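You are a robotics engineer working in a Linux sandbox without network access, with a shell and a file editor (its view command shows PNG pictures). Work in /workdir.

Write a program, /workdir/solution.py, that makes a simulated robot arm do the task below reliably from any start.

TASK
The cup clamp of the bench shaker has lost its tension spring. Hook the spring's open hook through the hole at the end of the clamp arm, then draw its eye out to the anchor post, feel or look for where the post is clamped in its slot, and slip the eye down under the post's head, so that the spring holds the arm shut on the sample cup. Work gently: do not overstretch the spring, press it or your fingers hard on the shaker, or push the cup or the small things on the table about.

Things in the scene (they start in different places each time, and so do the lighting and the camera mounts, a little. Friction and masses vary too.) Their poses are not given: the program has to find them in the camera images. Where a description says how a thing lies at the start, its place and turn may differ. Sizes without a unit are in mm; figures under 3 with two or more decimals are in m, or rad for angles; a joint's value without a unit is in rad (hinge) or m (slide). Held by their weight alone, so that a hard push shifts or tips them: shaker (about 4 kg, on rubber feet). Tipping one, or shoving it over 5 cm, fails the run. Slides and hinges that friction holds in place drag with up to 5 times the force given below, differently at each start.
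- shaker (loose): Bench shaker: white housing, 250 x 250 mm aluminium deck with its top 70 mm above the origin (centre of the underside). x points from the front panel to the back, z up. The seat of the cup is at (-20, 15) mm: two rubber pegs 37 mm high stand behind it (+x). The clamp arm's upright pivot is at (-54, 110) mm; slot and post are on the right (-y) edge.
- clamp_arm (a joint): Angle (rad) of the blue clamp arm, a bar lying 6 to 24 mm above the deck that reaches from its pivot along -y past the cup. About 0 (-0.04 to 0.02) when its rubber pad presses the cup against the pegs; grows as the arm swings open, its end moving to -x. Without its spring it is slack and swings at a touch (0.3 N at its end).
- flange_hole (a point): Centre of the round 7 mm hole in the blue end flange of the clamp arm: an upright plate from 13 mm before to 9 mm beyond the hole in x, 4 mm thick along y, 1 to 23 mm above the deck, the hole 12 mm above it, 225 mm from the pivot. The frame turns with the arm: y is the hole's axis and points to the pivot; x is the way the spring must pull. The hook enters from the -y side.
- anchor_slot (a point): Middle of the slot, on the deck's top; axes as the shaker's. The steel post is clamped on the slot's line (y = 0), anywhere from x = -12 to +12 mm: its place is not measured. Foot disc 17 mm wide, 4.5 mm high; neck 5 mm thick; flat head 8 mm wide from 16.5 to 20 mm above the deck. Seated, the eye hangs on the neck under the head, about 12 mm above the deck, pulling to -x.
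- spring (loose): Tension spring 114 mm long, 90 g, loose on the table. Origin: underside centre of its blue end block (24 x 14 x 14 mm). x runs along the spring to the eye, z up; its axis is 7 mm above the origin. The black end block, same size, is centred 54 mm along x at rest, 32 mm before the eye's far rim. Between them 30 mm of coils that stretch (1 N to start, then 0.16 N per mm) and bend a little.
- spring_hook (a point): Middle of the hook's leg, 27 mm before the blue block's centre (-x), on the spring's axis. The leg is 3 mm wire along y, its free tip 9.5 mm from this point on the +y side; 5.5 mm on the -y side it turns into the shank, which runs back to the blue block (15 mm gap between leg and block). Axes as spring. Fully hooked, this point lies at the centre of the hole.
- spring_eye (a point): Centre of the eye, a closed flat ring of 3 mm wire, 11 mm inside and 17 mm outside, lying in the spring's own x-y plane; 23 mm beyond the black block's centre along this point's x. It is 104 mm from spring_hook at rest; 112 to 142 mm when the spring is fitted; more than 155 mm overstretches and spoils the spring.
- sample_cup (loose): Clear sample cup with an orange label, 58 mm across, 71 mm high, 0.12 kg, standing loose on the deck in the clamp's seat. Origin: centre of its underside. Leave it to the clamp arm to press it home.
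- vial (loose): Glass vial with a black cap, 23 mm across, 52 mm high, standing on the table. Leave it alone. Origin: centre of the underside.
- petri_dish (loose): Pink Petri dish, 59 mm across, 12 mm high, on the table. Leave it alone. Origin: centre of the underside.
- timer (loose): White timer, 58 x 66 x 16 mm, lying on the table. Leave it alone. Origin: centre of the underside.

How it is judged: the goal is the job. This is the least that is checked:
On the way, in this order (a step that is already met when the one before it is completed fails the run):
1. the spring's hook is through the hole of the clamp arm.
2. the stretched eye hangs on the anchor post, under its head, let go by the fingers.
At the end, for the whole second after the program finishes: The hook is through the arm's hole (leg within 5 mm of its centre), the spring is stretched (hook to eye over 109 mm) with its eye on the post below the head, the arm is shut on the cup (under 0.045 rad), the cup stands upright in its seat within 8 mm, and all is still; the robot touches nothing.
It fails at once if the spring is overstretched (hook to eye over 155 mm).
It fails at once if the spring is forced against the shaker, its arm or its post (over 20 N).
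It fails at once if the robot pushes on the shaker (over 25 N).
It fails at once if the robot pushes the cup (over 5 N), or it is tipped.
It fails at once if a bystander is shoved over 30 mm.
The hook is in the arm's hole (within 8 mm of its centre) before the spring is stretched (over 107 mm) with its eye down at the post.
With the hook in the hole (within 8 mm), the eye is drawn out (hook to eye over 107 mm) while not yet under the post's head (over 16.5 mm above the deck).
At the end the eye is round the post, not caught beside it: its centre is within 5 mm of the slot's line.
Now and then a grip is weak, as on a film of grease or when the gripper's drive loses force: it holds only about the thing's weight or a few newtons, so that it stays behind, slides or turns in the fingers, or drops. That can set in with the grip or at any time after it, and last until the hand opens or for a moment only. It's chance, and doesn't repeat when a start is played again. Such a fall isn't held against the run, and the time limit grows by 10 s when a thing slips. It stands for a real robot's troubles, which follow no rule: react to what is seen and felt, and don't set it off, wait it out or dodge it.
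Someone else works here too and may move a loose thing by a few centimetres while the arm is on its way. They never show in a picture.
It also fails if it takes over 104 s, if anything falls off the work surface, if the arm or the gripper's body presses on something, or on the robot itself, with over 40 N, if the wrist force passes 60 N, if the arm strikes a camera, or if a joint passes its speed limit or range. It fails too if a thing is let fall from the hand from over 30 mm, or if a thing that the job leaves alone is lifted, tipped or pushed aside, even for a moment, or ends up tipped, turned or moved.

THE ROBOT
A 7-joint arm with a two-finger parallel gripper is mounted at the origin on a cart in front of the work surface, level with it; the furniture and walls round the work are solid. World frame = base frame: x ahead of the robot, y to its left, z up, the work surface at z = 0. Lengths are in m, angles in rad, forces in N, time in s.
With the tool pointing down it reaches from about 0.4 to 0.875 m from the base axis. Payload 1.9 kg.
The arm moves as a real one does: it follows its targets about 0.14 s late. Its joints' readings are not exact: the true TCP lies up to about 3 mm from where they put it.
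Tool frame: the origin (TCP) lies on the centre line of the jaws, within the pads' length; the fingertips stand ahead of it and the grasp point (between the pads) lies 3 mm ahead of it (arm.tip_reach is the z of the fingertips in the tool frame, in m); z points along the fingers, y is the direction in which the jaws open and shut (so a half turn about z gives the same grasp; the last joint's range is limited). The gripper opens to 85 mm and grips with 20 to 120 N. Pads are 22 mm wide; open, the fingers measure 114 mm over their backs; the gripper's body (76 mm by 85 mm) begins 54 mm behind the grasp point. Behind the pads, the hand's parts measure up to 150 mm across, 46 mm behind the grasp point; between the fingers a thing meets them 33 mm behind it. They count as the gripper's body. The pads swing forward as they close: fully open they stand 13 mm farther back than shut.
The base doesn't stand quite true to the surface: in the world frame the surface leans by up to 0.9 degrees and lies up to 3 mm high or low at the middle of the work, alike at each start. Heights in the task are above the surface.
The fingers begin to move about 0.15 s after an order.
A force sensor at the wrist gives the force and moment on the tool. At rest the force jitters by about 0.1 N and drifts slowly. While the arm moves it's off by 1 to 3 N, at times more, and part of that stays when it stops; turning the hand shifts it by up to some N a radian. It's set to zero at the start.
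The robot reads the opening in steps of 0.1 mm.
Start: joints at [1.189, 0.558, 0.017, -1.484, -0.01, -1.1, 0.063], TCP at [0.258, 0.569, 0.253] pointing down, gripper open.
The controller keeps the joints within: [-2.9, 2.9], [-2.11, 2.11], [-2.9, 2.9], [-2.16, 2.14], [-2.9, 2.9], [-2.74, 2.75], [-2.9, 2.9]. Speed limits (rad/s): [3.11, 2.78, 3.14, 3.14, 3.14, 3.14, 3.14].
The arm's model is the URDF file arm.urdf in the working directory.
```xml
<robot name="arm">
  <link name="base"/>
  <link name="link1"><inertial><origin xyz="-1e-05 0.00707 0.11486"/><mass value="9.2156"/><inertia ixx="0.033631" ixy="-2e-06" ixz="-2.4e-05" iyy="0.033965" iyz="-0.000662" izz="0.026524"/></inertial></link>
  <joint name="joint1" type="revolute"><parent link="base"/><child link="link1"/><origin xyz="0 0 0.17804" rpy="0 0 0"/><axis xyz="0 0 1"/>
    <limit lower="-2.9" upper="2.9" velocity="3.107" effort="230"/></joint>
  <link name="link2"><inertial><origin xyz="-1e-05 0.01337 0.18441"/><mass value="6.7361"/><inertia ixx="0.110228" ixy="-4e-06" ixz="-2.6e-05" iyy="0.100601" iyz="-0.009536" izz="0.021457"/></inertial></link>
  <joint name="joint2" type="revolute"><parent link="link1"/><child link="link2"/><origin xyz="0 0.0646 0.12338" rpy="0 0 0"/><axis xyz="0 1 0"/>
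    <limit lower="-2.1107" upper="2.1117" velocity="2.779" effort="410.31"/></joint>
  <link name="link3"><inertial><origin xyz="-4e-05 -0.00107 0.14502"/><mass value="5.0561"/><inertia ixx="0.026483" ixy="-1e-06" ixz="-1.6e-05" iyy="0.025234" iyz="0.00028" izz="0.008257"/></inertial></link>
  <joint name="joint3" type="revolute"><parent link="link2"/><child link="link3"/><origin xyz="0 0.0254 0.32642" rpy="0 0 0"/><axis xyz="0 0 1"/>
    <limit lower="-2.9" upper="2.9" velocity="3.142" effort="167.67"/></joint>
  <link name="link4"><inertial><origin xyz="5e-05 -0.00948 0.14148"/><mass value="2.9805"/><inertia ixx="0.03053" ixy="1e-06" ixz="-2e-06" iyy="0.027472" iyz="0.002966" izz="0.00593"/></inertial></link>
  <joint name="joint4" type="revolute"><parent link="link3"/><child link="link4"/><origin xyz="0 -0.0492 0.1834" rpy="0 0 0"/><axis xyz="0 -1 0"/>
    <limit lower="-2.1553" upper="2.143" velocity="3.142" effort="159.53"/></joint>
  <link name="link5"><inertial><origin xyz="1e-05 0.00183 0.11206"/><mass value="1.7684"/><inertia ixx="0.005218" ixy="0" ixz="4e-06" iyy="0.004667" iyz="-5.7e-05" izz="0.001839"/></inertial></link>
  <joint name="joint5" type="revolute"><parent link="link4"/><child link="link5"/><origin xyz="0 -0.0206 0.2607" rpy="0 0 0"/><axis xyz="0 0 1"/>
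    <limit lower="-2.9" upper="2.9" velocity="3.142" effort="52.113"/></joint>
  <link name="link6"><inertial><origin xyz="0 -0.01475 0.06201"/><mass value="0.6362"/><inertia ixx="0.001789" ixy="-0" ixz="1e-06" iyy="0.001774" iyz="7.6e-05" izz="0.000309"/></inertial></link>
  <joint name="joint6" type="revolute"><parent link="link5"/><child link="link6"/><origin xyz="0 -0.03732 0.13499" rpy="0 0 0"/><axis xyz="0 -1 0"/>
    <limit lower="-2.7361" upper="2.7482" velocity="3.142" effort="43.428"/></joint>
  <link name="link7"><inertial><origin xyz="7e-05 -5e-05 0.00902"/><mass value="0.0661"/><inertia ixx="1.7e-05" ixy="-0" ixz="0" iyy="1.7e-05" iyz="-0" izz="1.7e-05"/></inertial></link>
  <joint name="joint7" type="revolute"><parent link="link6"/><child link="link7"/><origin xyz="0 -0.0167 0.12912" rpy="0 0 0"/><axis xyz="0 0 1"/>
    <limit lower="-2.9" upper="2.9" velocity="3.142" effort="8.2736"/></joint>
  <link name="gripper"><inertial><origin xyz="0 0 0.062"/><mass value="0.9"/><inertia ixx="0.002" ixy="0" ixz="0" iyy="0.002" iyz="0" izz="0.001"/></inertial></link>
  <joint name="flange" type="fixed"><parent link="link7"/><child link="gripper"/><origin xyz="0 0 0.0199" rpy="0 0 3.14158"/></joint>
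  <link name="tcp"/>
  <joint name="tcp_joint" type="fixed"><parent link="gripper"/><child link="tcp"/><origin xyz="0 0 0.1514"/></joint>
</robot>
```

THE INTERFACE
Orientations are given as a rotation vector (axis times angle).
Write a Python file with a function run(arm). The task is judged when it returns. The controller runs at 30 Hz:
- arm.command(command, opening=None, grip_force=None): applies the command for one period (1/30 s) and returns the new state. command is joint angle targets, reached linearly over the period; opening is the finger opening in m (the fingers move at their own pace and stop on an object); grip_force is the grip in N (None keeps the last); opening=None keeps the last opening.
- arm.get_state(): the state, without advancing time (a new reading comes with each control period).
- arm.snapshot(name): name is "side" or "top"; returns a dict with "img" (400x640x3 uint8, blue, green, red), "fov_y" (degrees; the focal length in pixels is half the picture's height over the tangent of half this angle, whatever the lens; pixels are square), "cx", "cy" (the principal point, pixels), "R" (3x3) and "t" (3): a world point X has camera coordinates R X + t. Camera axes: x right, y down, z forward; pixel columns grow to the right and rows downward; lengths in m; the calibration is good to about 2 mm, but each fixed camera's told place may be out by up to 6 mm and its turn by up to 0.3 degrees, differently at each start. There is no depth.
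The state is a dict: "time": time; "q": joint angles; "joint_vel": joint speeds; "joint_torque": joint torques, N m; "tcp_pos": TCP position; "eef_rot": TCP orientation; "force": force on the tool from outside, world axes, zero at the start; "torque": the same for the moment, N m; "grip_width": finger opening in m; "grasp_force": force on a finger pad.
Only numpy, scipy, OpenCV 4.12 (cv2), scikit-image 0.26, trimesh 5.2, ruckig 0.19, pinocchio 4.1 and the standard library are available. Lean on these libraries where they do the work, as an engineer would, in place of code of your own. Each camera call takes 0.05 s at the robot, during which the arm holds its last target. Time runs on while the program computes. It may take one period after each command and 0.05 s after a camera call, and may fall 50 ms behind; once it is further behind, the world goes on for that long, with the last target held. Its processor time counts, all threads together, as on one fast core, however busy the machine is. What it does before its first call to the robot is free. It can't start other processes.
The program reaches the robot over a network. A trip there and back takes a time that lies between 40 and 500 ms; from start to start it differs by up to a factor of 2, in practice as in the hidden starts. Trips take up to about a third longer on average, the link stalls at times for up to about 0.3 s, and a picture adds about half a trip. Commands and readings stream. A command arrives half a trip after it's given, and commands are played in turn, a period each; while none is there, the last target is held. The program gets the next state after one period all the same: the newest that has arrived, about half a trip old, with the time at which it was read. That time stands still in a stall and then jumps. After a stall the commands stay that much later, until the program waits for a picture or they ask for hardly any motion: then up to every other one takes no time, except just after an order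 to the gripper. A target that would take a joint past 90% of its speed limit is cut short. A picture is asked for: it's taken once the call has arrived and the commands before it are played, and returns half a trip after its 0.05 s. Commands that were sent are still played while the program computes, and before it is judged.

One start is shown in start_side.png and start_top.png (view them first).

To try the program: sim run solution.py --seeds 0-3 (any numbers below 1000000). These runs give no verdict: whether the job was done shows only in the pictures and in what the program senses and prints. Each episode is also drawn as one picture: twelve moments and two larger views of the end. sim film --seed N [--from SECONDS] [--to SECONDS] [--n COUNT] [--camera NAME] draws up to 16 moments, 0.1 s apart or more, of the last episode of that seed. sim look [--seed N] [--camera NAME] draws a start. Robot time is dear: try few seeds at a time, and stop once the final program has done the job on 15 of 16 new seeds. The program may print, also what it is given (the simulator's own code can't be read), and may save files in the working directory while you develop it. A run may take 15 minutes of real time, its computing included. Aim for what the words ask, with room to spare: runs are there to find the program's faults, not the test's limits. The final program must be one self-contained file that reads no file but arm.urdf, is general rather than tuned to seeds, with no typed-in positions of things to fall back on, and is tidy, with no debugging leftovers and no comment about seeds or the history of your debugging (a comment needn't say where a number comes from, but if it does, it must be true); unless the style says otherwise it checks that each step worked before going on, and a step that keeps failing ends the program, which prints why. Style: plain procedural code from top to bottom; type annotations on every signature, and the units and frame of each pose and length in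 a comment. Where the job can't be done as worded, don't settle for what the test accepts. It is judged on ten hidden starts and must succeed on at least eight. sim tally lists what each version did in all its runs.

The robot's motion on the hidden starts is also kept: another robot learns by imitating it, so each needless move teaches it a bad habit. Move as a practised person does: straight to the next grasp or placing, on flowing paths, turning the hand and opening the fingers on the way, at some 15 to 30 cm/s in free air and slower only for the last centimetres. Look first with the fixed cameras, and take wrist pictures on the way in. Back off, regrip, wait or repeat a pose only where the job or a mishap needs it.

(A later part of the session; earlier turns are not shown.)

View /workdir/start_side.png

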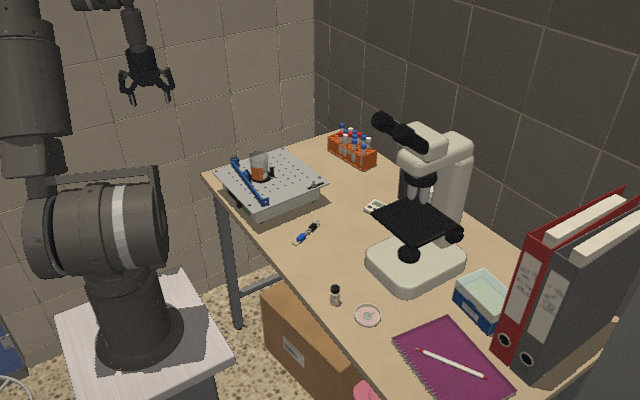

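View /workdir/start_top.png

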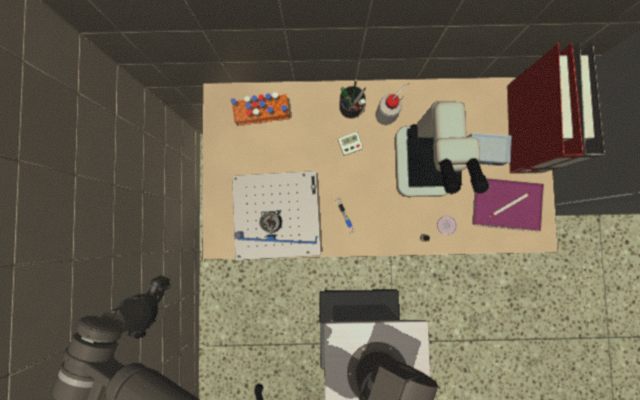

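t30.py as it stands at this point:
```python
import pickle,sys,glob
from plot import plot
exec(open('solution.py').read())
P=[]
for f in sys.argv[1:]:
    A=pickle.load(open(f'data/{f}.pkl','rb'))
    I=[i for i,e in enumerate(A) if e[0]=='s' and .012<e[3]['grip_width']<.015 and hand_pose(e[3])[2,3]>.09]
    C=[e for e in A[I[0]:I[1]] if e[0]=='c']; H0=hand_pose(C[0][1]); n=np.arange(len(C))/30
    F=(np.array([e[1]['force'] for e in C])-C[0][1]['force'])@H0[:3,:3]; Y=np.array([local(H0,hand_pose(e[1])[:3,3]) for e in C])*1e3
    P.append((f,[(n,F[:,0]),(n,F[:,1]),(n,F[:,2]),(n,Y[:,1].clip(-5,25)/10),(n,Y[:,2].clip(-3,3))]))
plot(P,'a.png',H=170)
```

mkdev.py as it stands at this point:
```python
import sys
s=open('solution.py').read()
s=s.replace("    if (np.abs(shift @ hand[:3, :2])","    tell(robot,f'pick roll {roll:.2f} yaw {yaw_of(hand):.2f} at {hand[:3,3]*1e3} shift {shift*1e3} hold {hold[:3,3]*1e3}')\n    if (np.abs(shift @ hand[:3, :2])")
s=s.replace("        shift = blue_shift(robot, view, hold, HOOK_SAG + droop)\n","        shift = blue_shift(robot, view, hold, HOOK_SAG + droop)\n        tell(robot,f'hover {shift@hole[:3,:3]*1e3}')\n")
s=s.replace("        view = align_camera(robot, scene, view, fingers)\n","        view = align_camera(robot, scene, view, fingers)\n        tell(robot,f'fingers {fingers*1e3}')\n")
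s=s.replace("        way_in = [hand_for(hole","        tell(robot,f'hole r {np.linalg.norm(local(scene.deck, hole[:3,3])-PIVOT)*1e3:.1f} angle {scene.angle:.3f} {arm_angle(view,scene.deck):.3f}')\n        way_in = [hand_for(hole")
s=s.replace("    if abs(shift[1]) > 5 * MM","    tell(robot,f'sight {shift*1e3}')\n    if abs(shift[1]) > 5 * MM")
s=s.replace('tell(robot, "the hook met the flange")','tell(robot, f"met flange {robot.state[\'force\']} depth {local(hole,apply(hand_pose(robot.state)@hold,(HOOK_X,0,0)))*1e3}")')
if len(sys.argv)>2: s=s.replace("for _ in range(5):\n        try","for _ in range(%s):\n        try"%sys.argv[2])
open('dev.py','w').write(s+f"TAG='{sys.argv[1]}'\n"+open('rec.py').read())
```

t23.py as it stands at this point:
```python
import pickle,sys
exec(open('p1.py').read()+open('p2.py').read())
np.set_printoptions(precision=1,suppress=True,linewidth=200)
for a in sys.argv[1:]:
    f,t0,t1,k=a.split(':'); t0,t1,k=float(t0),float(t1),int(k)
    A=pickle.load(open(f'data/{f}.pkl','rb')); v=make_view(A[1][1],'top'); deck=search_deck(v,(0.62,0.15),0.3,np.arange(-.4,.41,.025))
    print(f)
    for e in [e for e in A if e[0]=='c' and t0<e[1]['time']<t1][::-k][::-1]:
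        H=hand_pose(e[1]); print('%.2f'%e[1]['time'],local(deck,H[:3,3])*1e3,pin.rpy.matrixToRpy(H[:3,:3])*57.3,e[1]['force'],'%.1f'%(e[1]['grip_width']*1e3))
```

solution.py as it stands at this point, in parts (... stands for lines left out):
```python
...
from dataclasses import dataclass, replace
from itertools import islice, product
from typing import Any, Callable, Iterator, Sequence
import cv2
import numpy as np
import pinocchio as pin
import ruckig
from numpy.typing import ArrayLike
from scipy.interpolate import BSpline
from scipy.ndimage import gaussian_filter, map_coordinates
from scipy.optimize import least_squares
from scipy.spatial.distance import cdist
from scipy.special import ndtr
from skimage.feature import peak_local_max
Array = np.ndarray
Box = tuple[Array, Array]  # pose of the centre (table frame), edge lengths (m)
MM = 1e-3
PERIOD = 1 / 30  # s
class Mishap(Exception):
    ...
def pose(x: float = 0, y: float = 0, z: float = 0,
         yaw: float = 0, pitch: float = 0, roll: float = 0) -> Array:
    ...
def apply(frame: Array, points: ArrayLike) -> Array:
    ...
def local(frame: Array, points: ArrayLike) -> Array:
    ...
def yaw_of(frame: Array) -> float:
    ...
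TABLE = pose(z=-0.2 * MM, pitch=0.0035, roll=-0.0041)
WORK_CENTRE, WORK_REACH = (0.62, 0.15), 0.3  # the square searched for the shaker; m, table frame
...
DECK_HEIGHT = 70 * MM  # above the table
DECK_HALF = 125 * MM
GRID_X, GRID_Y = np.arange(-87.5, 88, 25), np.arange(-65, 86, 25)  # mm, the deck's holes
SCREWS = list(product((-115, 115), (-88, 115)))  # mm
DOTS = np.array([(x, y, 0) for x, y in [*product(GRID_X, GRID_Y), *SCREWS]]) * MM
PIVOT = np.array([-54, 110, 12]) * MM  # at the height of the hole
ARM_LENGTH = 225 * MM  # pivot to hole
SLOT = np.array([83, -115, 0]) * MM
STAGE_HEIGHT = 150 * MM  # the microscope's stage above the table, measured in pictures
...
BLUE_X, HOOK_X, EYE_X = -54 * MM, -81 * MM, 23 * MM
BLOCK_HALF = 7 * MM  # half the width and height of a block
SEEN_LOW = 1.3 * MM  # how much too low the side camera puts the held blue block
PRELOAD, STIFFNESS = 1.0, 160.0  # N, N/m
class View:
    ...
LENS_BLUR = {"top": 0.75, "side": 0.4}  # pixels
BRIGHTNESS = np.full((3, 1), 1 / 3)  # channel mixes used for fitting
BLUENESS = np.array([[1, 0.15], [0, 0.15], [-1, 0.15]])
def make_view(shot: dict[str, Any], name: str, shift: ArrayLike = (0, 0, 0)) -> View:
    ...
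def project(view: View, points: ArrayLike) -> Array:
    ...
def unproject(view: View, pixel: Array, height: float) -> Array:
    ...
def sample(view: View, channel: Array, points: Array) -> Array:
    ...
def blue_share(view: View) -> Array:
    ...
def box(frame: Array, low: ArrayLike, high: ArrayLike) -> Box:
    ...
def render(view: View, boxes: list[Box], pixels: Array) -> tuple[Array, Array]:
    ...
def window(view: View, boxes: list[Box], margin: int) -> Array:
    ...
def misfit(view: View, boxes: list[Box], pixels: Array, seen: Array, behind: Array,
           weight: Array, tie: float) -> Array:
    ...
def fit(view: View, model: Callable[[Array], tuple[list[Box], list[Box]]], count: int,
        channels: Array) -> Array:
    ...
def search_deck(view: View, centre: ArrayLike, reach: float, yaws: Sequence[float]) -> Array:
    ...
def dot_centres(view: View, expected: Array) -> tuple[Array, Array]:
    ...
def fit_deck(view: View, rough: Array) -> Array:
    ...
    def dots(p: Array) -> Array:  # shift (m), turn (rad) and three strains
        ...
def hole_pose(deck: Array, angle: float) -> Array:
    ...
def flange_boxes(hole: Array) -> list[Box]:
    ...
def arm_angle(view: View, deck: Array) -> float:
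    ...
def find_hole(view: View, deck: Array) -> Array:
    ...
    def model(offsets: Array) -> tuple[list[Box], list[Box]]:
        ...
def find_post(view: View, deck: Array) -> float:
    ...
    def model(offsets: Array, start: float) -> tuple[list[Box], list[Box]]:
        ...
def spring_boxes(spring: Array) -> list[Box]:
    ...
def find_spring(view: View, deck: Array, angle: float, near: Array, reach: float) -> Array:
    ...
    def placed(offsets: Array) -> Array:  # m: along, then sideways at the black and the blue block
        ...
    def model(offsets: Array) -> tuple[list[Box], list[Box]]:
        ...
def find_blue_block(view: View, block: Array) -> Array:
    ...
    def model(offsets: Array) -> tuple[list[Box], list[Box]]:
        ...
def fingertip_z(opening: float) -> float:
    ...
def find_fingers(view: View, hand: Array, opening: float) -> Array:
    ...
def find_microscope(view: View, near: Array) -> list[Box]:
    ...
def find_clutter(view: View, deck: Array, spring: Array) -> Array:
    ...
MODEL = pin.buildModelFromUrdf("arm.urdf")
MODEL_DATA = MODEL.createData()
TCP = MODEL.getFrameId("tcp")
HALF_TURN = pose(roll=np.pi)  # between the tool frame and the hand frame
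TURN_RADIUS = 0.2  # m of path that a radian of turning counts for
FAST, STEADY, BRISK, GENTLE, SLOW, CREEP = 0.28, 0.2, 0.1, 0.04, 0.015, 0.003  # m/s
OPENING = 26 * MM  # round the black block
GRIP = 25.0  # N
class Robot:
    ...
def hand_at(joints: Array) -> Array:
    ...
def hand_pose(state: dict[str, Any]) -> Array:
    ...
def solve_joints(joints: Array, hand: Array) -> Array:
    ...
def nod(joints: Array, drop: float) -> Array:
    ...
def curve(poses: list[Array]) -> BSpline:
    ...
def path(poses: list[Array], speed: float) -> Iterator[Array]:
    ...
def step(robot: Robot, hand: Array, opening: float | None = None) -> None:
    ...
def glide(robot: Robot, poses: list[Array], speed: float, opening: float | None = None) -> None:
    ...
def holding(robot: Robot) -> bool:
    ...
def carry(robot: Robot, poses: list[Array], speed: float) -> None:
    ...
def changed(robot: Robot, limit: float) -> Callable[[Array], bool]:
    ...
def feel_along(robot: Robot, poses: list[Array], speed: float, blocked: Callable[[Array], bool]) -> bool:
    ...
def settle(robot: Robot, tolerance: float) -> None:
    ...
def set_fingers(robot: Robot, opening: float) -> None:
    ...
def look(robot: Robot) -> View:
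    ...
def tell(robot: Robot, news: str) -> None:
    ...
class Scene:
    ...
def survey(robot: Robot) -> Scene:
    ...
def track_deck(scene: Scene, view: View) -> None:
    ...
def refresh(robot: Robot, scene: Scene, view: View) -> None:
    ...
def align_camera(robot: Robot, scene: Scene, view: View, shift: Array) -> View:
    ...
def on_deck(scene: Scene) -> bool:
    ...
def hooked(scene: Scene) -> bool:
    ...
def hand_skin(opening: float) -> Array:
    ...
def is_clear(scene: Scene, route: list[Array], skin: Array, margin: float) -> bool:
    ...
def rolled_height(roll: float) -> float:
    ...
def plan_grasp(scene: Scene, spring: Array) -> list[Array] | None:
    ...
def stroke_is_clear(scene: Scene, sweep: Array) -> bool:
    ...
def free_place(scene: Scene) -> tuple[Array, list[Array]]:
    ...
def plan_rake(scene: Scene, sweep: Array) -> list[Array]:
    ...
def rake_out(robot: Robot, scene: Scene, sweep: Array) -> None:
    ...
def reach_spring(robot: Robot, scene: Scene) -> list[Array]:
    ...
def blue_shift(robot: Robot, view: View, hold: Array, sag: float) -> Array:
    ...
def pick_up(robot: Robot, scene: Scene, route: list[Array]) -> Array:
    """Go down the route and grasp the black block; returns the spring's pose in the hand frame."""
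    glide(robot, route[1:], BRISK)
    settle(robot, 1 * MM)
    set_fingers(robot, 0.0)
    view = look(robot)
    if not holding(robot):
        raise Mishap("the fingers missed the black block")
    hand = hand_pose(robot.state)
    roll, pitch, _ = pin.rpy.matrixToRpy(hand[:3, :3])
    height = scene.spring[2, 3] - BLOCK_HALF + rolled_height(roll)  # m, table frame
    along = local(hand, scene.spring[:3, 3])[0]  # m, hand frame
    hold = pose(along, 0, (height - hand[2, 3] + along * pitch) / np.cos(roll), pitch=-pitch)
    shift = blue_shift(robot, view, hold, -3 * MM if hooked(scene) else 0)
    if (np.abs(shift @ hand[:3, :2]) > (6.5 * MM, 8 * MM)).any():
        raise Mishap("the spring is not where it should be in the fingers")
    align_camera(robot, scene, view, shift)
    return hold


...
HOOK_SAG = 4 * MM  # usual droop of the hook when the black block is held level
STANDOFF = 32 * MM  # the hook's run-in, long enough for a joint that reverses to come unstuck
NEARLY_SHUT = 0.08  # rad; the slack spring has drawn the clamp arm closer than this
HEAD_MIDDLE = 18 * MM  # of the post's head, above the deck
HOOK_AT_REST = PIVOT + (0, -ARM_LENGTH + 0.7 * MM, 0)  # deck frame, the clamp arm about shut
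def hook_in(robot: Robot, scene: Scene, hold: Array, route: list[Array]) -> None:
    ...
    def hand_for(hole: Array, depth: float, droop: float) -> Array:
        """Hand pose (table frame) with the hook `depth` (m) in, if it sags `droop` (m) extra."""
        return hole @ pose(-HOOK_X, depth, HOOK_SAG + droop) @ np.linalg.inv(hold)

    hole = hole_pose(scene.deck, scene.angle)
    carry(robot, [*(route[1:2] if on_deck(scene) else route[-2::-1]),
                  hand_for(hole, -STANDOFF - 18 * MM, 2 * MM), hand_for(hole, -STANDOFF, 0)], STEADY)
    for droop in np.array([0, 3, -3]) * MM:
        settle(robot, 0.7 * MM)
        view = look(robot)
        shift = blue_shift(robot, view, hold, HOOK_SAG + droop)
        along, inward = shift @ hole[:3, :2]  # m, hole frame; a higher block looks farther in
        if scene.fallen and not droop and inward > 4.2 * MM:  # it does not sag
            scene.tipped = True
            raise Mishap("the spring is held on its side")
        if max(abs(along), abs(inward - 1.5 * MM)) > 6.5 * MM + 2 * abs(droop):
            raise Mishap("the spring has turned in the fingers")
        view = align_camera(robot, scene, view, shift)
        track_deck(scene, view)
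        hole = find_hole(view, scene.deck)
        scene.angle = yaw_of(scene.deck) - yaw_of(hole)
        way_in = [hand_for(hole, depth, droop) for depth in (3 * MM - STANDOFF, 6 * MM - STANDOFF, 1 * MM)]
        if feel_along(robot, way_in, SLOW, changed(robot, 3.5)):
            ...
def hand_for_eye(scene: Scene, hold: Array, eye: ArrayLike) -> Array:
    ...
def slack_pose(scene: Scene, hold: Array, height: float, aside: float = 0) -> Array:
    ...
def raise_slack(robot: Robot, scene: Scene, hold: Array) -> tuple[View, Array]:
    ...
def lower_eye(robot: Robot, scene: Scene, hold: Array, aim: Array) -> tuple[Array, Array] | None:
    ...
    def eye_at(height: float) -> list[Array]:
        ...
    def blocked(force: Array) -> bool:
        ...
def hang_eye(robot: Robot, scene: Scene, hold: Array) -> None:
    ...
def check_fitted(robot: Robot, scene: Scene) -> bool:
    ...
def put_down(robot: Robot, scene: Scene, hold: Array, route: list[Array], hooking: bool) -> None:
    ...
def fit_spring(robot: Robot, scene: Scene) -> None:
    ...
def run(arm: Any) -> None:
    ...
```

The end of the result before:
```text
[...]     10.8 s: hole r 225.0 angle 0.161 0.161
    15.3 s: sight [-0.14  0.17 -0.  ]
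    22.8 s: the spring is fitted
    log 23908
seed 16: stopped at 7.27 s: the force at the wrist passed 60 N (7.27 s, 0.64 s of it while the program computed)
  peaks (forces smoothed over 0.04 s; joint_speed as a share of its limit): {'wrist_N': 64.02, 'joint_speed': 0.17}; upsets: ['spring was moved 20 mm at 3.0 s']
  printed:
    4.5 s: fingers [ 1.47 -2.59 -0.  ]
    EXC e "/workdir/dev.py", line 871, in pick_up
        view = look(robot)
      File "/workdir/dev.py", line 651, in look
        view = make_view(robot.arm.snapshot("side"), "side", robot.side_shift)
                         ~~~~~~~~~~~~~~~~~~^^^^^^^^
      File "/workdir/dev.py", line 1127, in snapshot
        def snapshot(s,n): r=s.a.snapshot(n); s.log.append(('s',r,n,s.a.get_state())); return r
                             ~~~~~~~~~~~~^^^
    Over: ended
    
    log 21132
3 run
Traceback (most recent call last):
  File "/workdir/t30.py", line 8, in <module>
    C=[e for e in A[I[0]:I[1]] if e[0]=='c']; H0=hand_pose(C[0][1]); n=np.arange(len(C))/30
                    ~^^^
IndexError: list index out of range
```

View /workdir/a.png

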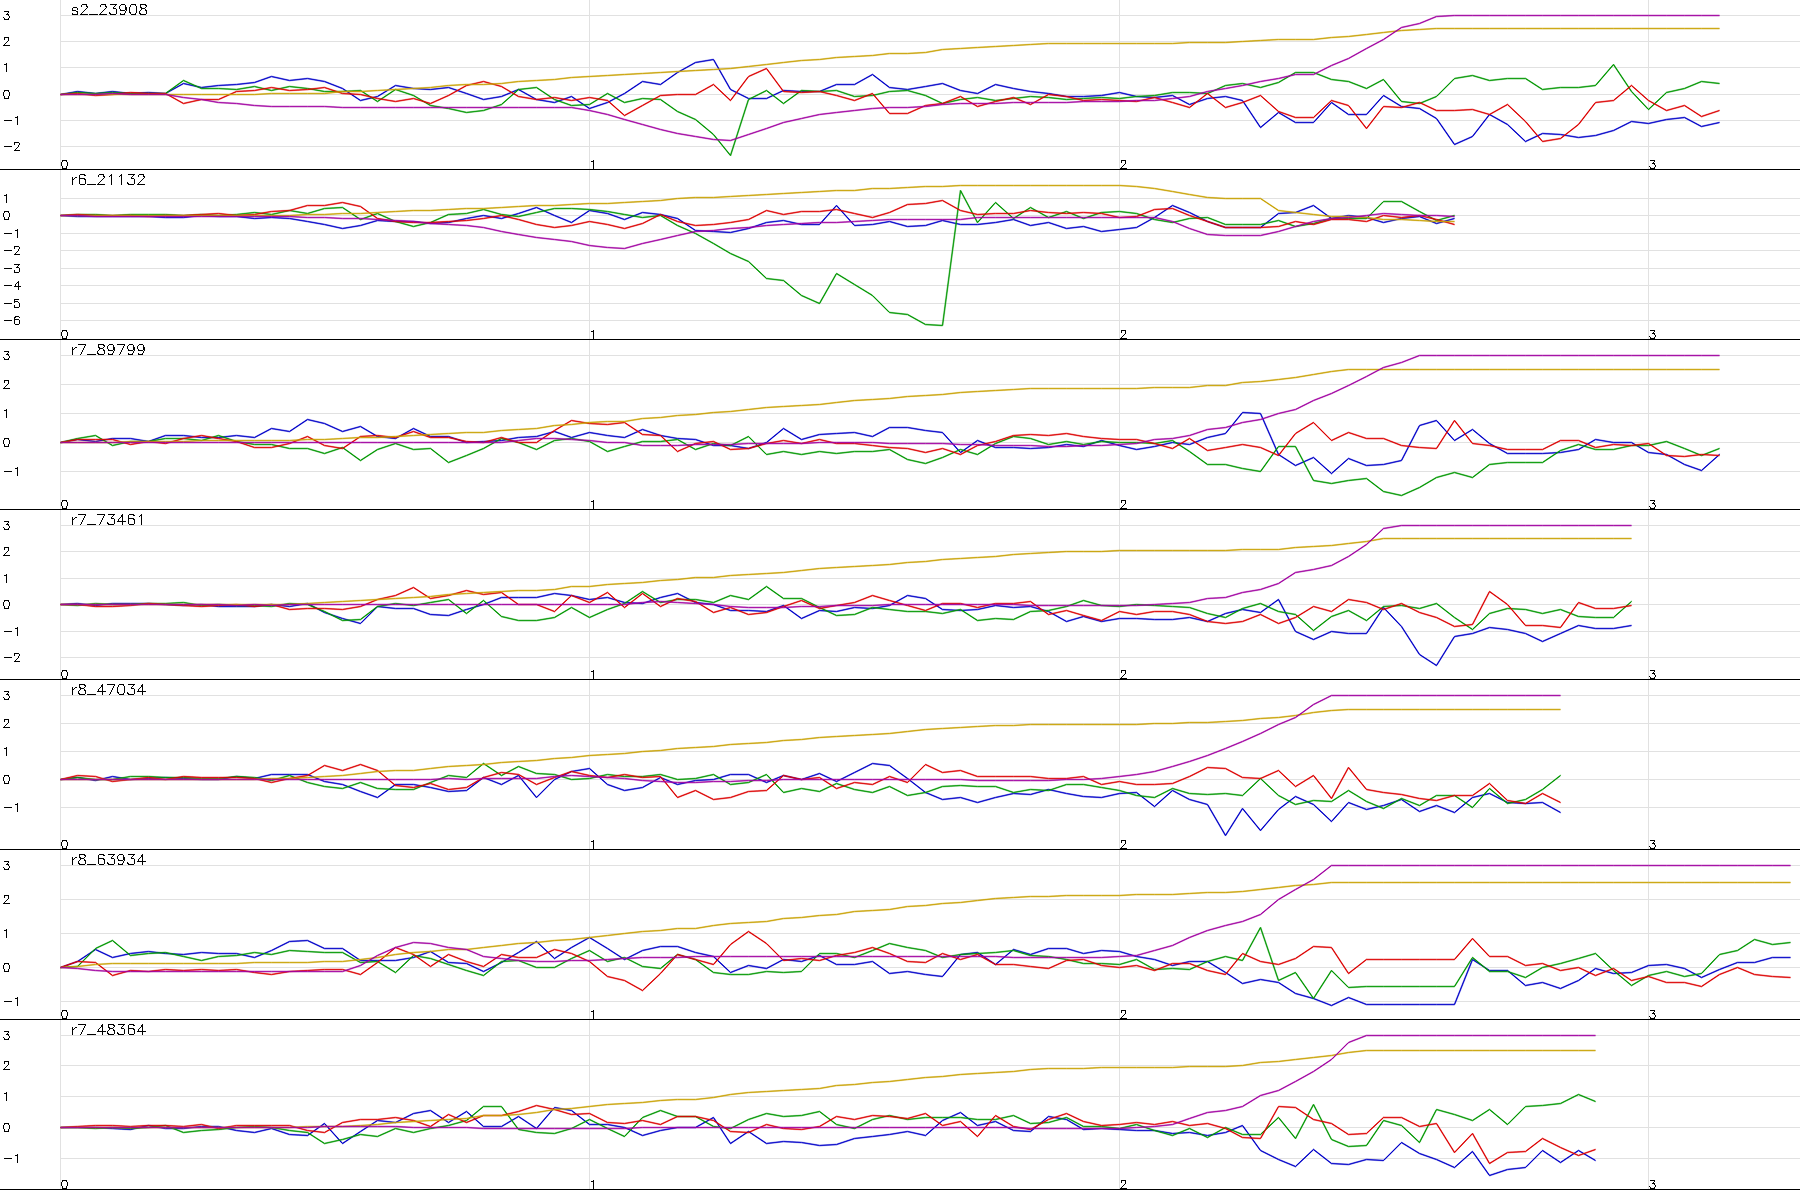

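```bash
cd /workdir && export OMP_NUM_THREADS=1; sed -i "s/open('p1.py').read()+open('p2.py').read()/open('solution.py').read()/" t23.py; python t23.py s3_21132:5.6:8:2 r6_21132:6:7.2:4; python t30.py s3_64178 s3_23908; sim film --seed 16 --from 6.4 --to 7.27 --n 4 --camera side
```

View /workdir/a.png

```text
s3_21132
5.62 [  27.5 -183.8    0.2] [ 3.1  0.  44.4] [-1.3 -0.6  0.5] 26.0
5.70 [  32.  -182.9   -0.4] [ 4.4  0.1 44.4] [-0.3 -0.4  0.1] 26.0
5.77 [  36.2 -182.    -1.8] [ 5.7  0.  44.3] [-1.3 -0.5  1. ] 26.0
5.83 [  40.2 -181.2   -5.1] [ 6.8 -0.  44.2] [ 0.  -0.2  0.1] 26.0
5.89 [  41.6 -180.6  -10.1] [ 7.3 -0.  44.1] [ 0.1  0.  -0.4] 26.0
5.95 [  40.1 -179.8  -15.8] [ 7.8  0.2 44.1] [-1.5  0.6 -0.5] 26.0
6.02 [  39.  -179.1  -21.6] [ 8.   0.2 44.1] [-0.4  0.2 -0.5] 26.0
6.10 [  40.6 -178.5  -27.8] [ 7.9  0.  44. ] [-0.4  0.  -0.3] 26.0
6.16 [  41.5 -178.2  -31.4] [ 7.9 -0.1 43.9] [-1.6 -0.2 -0. ] 26.0
6.22 [  42.2 -178.   -34.9] [ 7.8 -0.2 43.9] [-0.7 -0.3 -0.3] 26.0
6.28 [  42.2 -177.9  -37.1] [ 7.8 -0.2 43.8] [-0.9  1.7 11.9] 26.0
6.36 [  41.4 -177.3  -38.2] [ 7.9 -0.2 43.8] [-4.3  3.2 32.4] 26.0
6.42 [  41.4 -177.   -38.3] [ 7.9 -0.2 43.9] [-6.6  1.6 32.7] 26.0
6.50 [  41.5 -177.   -38.3] [ 7.9 -0.2 43.9] [-7.2  1.3 33.6] 26.0
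6.57 [  41.5 -177.   -38.3] [ 7.9 -0.2 43.9] [-7.7  1.3 34. ] 26.0
6.63 [  41.6 -177.   -38.3] [ 7.9 -0.2 43.9] [-7.8  1.2 34. ] 26.0
6.67 [  41.6 -177.   -38.3] [ 7.9 -0.2 43.9] [-7.8  1.3 34.1] 26.0
6.76 [  41.6 -177.   -38.3] [ 7.9 -0.2 43.9] [-7.7  1.1 34.2] 26.0
6.84 [  41.6 -177.   -38.3] [ 7.9 -0.2 43.9] [-7.7  1.2 34.2] 26.0
6.89 [  41.6 -177.   -38.3] [ 7.9 -0.2 43.9] [-7.7  1.2 34.2] 26.0
r6_21132
6.10 [  42.4 -176.5  -38.4] [ 7.8 -0.2 43.6] [-0.3  0.1 -0.4] 26.0
6.22 [  40.1 -175.9  -41.7] [ 7.9 -0.1 43.7] [-0.8 -0.3 -0.4] 26.0
6.36 [  39.2 -174.7  -42.3] [ 8.  -0.1 43.8] [-0.6 -0.3  0.3] 26.0
6.50 [  38.7 -174.1  -42.5] [ 8.  -0.  43.8] [-0.3 -0.2 -0.2] 26.0
6.63 [  38.4 -173.9  -42.6] [ 8.  -0.  43.9] [-0.7 -0.1 -0.3] 26.0
6.76 [  38.3 -173.9  -42.6] [ 8.  -0.  43.9] [-0.5 -0.2 -0.2] 26.0
6.89 [  38.3 -173.9  -42.6] [ 8.  -0.  43.9] [-1.6 -0.7  7.6] 13.4
picture: /workdir/pics/part_2_16.png
```

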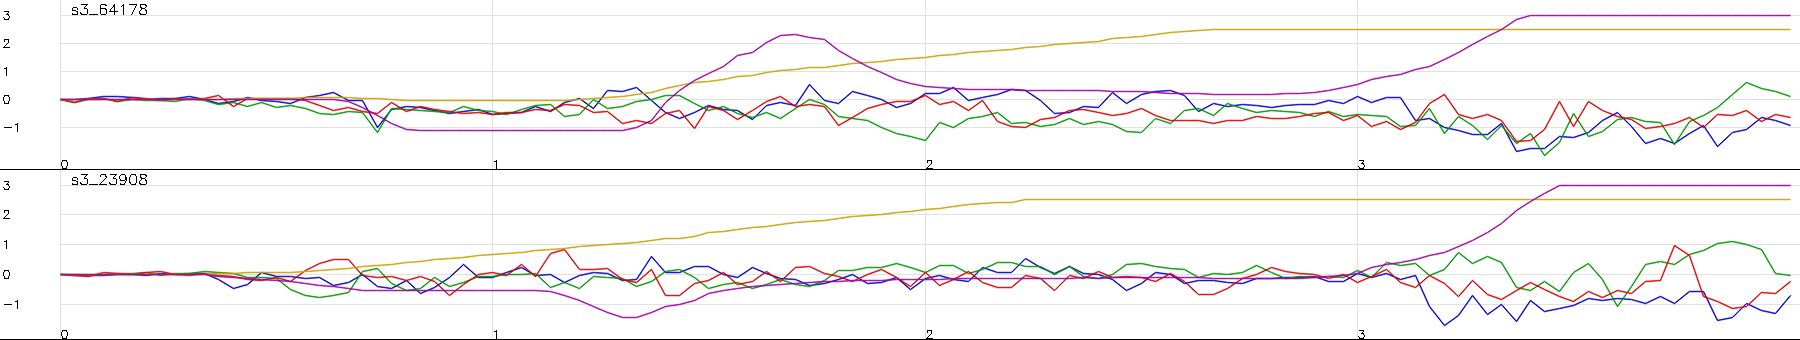

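```bash
cd /workdir && export OMP_NUM_THREADS=1; python - <<'E'
s=open('solution.py').read()
def rep(a,b):
    global s
    assert s.count(a)==1,(s.count(a),a)
    s=s.replace(a,b)
rep('''    glide(robot, route[1:], BRISK)
    settle(robot, 1 * MM)
    set_fingers(robot, 0.0)
''','''    glide(robot, [*route[1:-1], route[-1] @ pose(z=15 * MM)], 1.3 * BRISK)
    settle(robot, 2 * MM)  # the arm must have caught up before the fingertips pass the block's top
    landed = changed(robot, 8.0)
    glide(robot, route[-1:], BRISK)
    settle(robot, 1.5 * MM)
    if landed(robot.state["force"]):
        raise Mishap("a finger has landed on something")
    set_fingers(robot, 0.0)
''')
rep('''        way_in = [hand_for(hole, depth, droop) for depth in (3 * MM - STANDOFF, 6 * MM - STANDOFF, 1 * MM)]
''','''        way_in = [hand_for(hole, depth, droop) for depth in (3 * MM - STANDOFF, 6 * MM - STANDOFF, MM)]
''')
open('solution.py','w').write(s)
E
awk 'length>106 {print NR": "length}' solution.py; python mkdev.py s4; sim run dev.py --seeds 16,1 | grep -v drawn; python t23.py s4_21132:5.6:7.8:3 s4_50297:5.8:8:3
```

```text
seed 16: ran (24.39 s, 0.52 s of it while the program computed)
  peaks (forces smoothed over 0.04 s; joint_speed as a share of its limit): {'wrist_N': 7.11, 'joint_speed': 0.36}; upsets: ['spring was moved 20 mm at 3.0 s']
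  printed:
    4.5 s: fingers [ 1.47 -2.59 -0.  ]
    8.3 s: pick roll 0.14 yaw 0.77 at [615.29  81.41  26.9 ] shift [ 0.14 -1.03  0.  ] hold [  0.07   0.   -19.18]
    11.6 s: hover [ 2.1  -0.04  0.  ]
    11.6 s: hole r 225.4 angle 0.147 0.147
    16.0 s: sight [-0.03  0.17 -0.  ]
    23.0 s: the spring is fitted
    log 21132
seed 1: ran (24.67 s, 0.44 s of it while the program computed)
  peaks (forces smoothed over 0.04 s; joint_speed as a share of its limit): {'wrist_N': 6.38, 'joint_speed': 0.17}
  printed:
    5.0 s: fingers [0.23 8.46 0.  ]
    8.3 s: pick roll -0.00 yaw -0.43 at [614.73 -27.58  24.43] shift [ 0.46 -0.84  0.  ] hold [ -0.11   0.   -17.43]
    11.2 s: hover [-1.05 -1.06 -0.  ]
    11.2 s: hole r 225.3 angle 0.120 0.120
    15.5 s: sight [1.24 0.13 0.  ]
    23.2 s: the spring is fitted
    log 50297
2 run
s4_21132
5.70 [  40.1 -179.7  -15.9] [ 7.8  0.1 44. ] [ 0.2 -0.5 -0.4] 26.0
5.80 [  38.6 -178.8  -22.3] [ 8.1  0.3 44. ] [-0.7 -0.1 -0.4] 26.0
5.89 [  39.9 -178.4  -25.2] [ 8.   0.1 44. ] [-0.3  0.3 -0.6] 26.0
5.99 [  40.6 -178.1  -26.4] [ 7.9 -0.1 43.9] [-0.5  0.4 -0. ] 26.0
6.10 [  41.1 -178.   -26.6] [ 7.9 -0.1 43.9] [-0.3  0.1 -0. ] 26.0
6.19 [  41.2 -177.9  -26.6] [ 7.9 -0.2 43.9] [-0.7  0.1 -0.1] 26.0
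6.28 [  41.3 -177.9  -26.6] [ 7.9 -0.2 43.9] [-0.6  0.   0.1] 26.0
6.40 [  41.4 -177.9  -26.6] [ 7.9 -0.2 43.9] [-0.7 -0.   0.2] 26.0
6.50 [  40.6 -177.7  -27.3] [ 7.9 -0.1 43.9] [ 0.2 -0.2 -0.3] 26.0
6.60 [  39.3 -177.2  -28. ] [ 8. -0. 44.] [-0.7 -0.2 -0.3] 26.0
6.67 [  39.  -176.9  -28.1] [ 8. -0. 44.] [-0.7  0.1 -0.3] 26.0
6.79 [  38.9 -176.7  -28.2] [ 8.  0. 44.] [-0.4 -0.2 -0.2] 26.0
6.89 [  38.7 -176.6  -28.2] [ 8.  0. 44.] [-0.4 -0.2 -0.1] 26.0
6.97 [  38.9 -176.6  -28.7] [ 8. -0. 44.] [-0.3 -0.2  0.3] 26.0
7.10 [  38.6 -176.5  -31.5] [ 8. -0. 44.] [-0.2 -0.5 -0.3] 26.0
7.20 [  38.1 -175.9  -35. ] [ 8. -0. 44.] [-0.7 -0.4 -0.1] 26.0
7.29 [  37.6 -175.6  -38.7] [ 8.  0. 44.] [-0.5 -0.6 -0.1] 26.0
7.40 [  37.  -175.3  -42. ] [ 8.1  0.  44. ] [-0.6 -0.3 -0.2] 26.0
7.47 [  36.9 -175.3  -43. ] [ 8.1  0.1 44. ] [-0.8  0.2  0.2] 26.0
7.59 [  37.1 -175.2  -43.2] [ 8.  0. 44.] [-0.8  0.   0.3] 26.0
7.68 [  37.1 -175.2  -43.2] [ 8.  0. 44.] [-0.6  0.1  0.2] 26.0
7.78 [  37.1 -175.2  -43.2] [ 8.  0. 44.] [-0.6  0.1  0.1] 21.3
s4_50297
5.88 [  70.8 -230.1   -6.3] [ -0.    0.  -24.5] [-2.7 -0.1 -0. ] 26.0
5.97 [  73.1 -231.6  -11.5] [  0.2  -0.4 -24.2] [-1.9  1.   0.3] 26.0
6.08 [  67.4 -239.2  -18.2] [  0.2  -0.3 -24.2] [-1.1 -0.2  1. ] 26.0
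6.16 [  61.1 -247.7  -22.5] [  0.1  -0.1 -24.3] [-1.2  1.  -0.6] 26.0
6.28 [  53.9 -258.8  -26.6] [ -0.    0.1 -24.4] [-1.9  0.3  0.1] 26.0
6.38 [  50.  -265.5  -28.8] [ -0.1   0.1 -24.5] [-2.4  0.5 -0.3] 26.0
6.43 [  48.9 -267.6  -29.6] [ -0.1   0.1 -24.5] [-1.5  0.8  0.1] 26.0
6.57 [  48.4 -268.8  -30.2] [ -0.   -0.  -24.4] [-1.2  0.7 -0. ] 26.0
6.67 [  48.4 -268.8  -30.3] [ -0.   -0.  -24.4] [-1.2  0.6 -0. ] 26.0
6.78 [  48.3 -268.8  -30.4] [ -0.   -0.  -24.4] [-1.3  0.7  0.1] 26.0
6.87 [  48.4 -268.8  -30.4] [ -0.   -0.  -24.4] [-1.1  0.8  0. ] 26.0
6.94 [  48.6 -268.8  -30.4] [  0.   -0.1 -24.4] [-1.3  0.9  0.1] 26.0
7.06 [  49.3 -268.9  -31.6] [  0.1  -0.2 -24.4] [-1.2  0.2  0.2] 26.0
7.14 [  49.1 -268.8  -34.9] [  0.1  -0.2 -24.4] [-1.9  1.   0.4] 26.0
7.28 [  48.2 -268.7  -41.5] [ -0.   -0.  -24.4] [-1.5 -0.2 -0.4] 26.0
7.38 [  47.8 -268.7  -44.7] [ -0.    0.  -24.4] [-2.   0.1  0.2] 26.0
7.46 [  47.9 -268.7  -45.6] [ -0.    0.  -24.4] [-1.9  0.3  0.2] 26.0
7.57 [  48.  -268.7  -45.6] [ -0.    0.  -24.4] [-2.1  0.4  0.2] 26.0
7.67 [  48.  -268.7  -45.6] [ -0.    0.  -24.4] [-1.9  0.4  0.2] 26.0
7.76 [  48.  -268.7  -45.6] [ -0.    0.  -24.4] [-1.8  0.4  0.2] 25.5
7.86 [  48.1 -268.7  -45.5] [ -0.   -0.  -24.4] [-1.2 -0.7  2. ] 13.2
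```

```bash
cd /workdir && grep -n -i 'dbg\|seed\|drag\|todo\|pickle\|open(' solution.py; python - <<'E'
import ast
t=ast.parse(open('/workdir/solution.py').read())
names={n.id for n in ast.walk(t) if isinstance(n,ast.Name) and isinstance(n.ctx,ast.Load)}
for n in t.body:
    if isinstance(n,(ast.Import,ast.ImportFrom)): print(*[a.name for a in n.names if (a.asname or a.name) not in names],end='')
    if isinstance(n,ast.FunctionDef) and n.name not in names: print('unused',n.name)
    if isinstance(n,ast.Assign): print(*[x.id for x in ast.walk(n.targets[0]) if isinstance(x,ast.Name) and x.id not in names],end='')
for n in ast.walk(t):
    if isinstance(n,ast.FunctionDef) and (n.returns is None or any(a.annotation is None for a in n.args.args)): print('noann',n.name)
E
sim run solution.py --seeds 52-59 | grep -v 'drawn\|printed'; sim tally | tail -1
```

```text
1031:        # A rim that slides on the head's edge is pushed towards the post. The arc itself drags.
unused run
seed 52: ran (25.32 s, 1.08 s of it while the program computed)
  peaks (forces smoothed over 0.04 s; joint_speed as a share of its limit): {'wrist_N': 10.51, 'joint_speed': 0.28}
    23.9 s: the spring is fitted
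seed 53: ran (24.57 s, 1.54 s of it while the program computed)
  peaks (forces smoothed over 0.04 s; joint_speed as a share of its limit): {'wrist_N': 10.2, 'joint_speed': 0.16}
    23.2 s: the spring is fitted
seed 54: ran (25.86 s, 1.24 s of it while the program computed)
  peaks (forces smoothed over 0.04 s; joint_speed as a share of its limit): {'wrist_N': 9.41, 'joint_speed': 0.17}; upsets: ['spring was moved 30 mm at 4.4 s']
    24.4 s: the spring is fitted
seed 55: ran (25.67 s, 1.46 s of it while the program computed)
  peaks (forces smoothed over 0.04 s; joint_speed as a share of its limit): {'wrist_N': 5.85, 'joint_speed': 0.27}; upsets: ['spring was moved 21 mm at 4.5 s']
    24.3 s: the spring is fitted
seed 56: ran (24.27 s, 1.23 s of it while the program computed)
  peaks (forces smoothed over 0.04 s; joint_speed as a share of its limit): {'wrist_N': 7.84, 'joint_speed': 0.3}
    22.9 s: the spring is fitted
seed 57: ran (24.79 s, 1.13 s of it while the program computed)
  peaks (forces smoothed over 0.04 s; joint_speed as a share of its limit): {'wrist_N': 7.8, 'joint_speed': 0.15}
    23.4 s: the spring is fitted
seed 58: ran (23.22 s, 0.87 s of it while the program computed)
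  peaks (forces smoothed over 0.04 s; joint_speed as a share of its limit): {'wrist_N': 10.92, 'joint_speed': 0.29}; upsets: ['spring was moved 17 mm at 3.0 s']
    21.9 s: the spring is fitted
seed 59: ran (31.92 s, 0.99 s of it while the program computed)
  peaks (forces smoothed over 0.04 s; joint_speed as a share of its limit): {'wrist_N': 8.15, 'joint_speed': 0.43}; upsets: ['spring was moved 15 mm at 3.6 s']
    4.9 s: the spring cannot be grasped as it lies; raking it
    30.5 s: the spring is fitted
8 run
version 27, solution.py as it stands: 8 runs, on seeds 52-59; peak wrist force 11 N, highest fall 0 mm, largest shift of a thing to be left alone 0 mm
```

```bash
cd /workdir && sim run solution.py --seeds 60-67 | grep -v 'drawn\|printed'; sim tally | tail -8; python - <<'E'
import cv2,glob,numpy as np,os
O=[]
for s in range(52,68):
    f=max(glob.glob(f'pics/film_*_{s}.png'),key=os.path.getmtime); im=cv2.imread(f)[675:,600:].astype(np.float32)
    b=(im[...,0]-im[...,2])/(im[...,0]+im[...,2]+20); b[:150]=0; b[320:]=0; b[:,:150]=0; b[:,325:]=0
    ys,xs=np.nonzero(b>.2); k=ys>np.percentile(ys,70); y,x=int(ys[k].mean()),int(xs[k].mean())
    c=cv2.resize((255*(im[y-55:y+16,x-35:x+65]/255)**.8).astype(np.uint8),None,fx=4.5,fy=4.5,interpolation=cv2.INTER_CUBIC); cv2.putText(c,str(s),(4,18),0,.6,(0,0,255),2); O.append(c)
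cv2.imwrite('b.png',np.vstack([np.hstack(O[i:i+4]) for i in range(0,16,4)]))
E
```

View /workdir/b.png

```text
seed 60: ran (23.66 s, 0.84 s of it while the program computed)
  peaks (forces smoothed over 0.04 s; joint_speed as a share of its limit): {'wrist_N': 8.1, 'joint_speed': 0.26}
    22.3 s: the spring is fitted
seed 61: ran (39.46 s, 0.87 s of it while the program computed)
  peaks (forces smoothed over 0.04 s; joint_speed as a share of its limit): {'wrist_N': 10.23, 'joint_speed': 0.17}; upsets: ['spring was moved 24 mm at 3.7 s']
    21.0 s: the eye met the post's head
    28.0 s: the eye met the post's head
    38.1 s: the spring is fitted
seed 62: ran (24.89 s, 0.82 s of it while the program computed)
  peaks (forces smoothed over 0.04 s; joint_speed as a share of its limit): {'wrist_N': 10.32, 'joint_speed': 0.17}; upsets: ['spring was moved 25 mm at 3.9 s']
    23.5 s: the spring is fitted
seed 63: ran (32.7 s, 1.44 s of it while the program computed)
  peaks (forces smoothed over 0.04 s; joint_speed as a share of its limit): {'wrist_N': 9.51, 'joint_speed': 0.56}; upsets: ['spring was moved 30 mm at 4.2 s']
    5.4 s: the spring cannot be grasped as it lies; raking it
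    31.3 s: the spring is fitted
seed 64: ran (23.26 s, 0.95 s of it while the program computed)
  peaks (forces smoothed over 0.04 s; joint_speed as a share of its limit): {'wrist_N': 9.18, 'joint_speed': 0.32}; upsets: ['spring was moved 25 mm at 3.1 s']
    21.9 s: the spring is fitted
seed 65: ran (35.53 s, 1.07 s of it while the program computed)
  peaks (forces smoothed over 0.04 s; joint_speed as a share of its limit): {'wrist_N': 8.42, 'joint_speed': 0.38}; upsets: ['spring was moved 23 mm at 3.6 s']
    5.3 s: the spring cannot be grasped as it lies; raking it
    34.1 s: the spring is fitted
seed 66: ran (23.87 s, 0.67 s of it while the program computed)
  peaks (forces smoothed over 0.04 s; joint_speed as a share of its limit): {'wrist_N': 8.01, 'joint_speed': 0.16}; upsets: ['spring was moved 17 mm at 3.0 s']
    22.5 s: the spring is fitted
seed 67: ran (23.29 s, 0.46 s of it while the program computed)
  peaks (forces smoothed over 0.04 s; joint_speed as a share of its limit): {'wrist_N': 10.65, 'joint_speed': 0.3}
    21.9 s: the spring is fitted
8 run
version 20, solution.py: 4 runs, on seeds 24-27; peak wrist force 10 N, highest fall 0 mm, largest shift of a thing to be left alone 0 mm
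version 21, solution.py: 16 runs, on seeds 28-43; peak wrist force 15 N, highest fall 0 mm, largest shift of a thing to be left alone 10 mm
version 22, dev.py: 2 runs, on seeds 21,36; peak wrist force 60 N, highest fall 0 mm, largest shift of a thing to be left alone 0 mm
version 23, solution.py: 11 runs, on seeds 15,21,36,44-51; peak wrist force 11 N, highest fall 5 mm, largest shift of a thing to be left alone 0 mm
version 24, dev.py: 2 runs, on seeds 49,51; peak wrist force 9 N, highest fall 2 mm, largest shift of a thing to be left alone 0 mm
version 25, dev.py: 3 runs, on seeds 16,49,51; peak wrist force 64 N, highest fall 0 mm, largest shift of a thing to be left alone 0 mm
version 26, dev.py: 2 runs, on seeds 1,16; peak wrist force 7 N, highest fall 0 mm, largest shift of a thing to be left alone 0 mm
version 27, solution.py as it stands: 16 runs, on seeds 52-67; peak wrist force 11 N, highest fall 0 mm, largest shift of a thing to be left alone 0 mm
```

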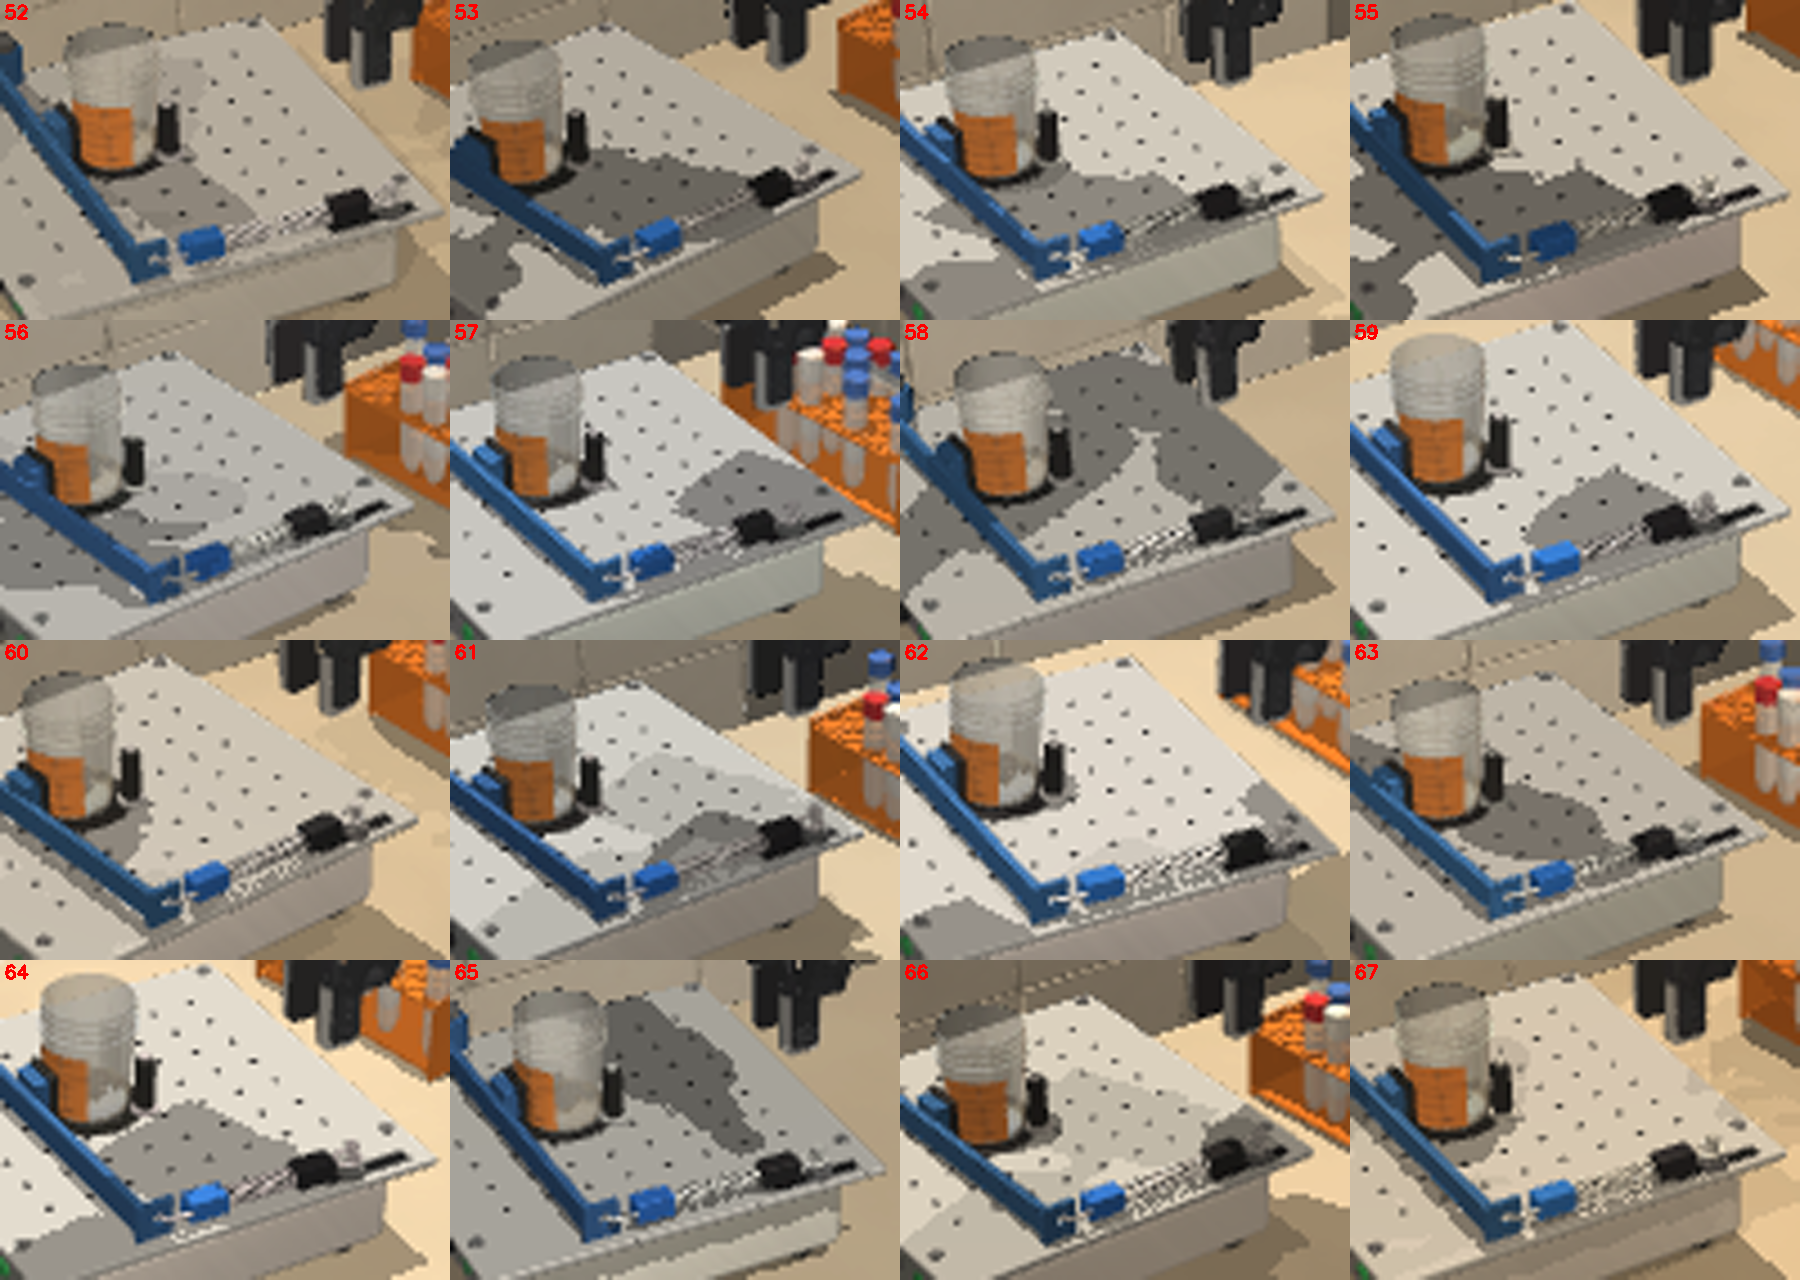

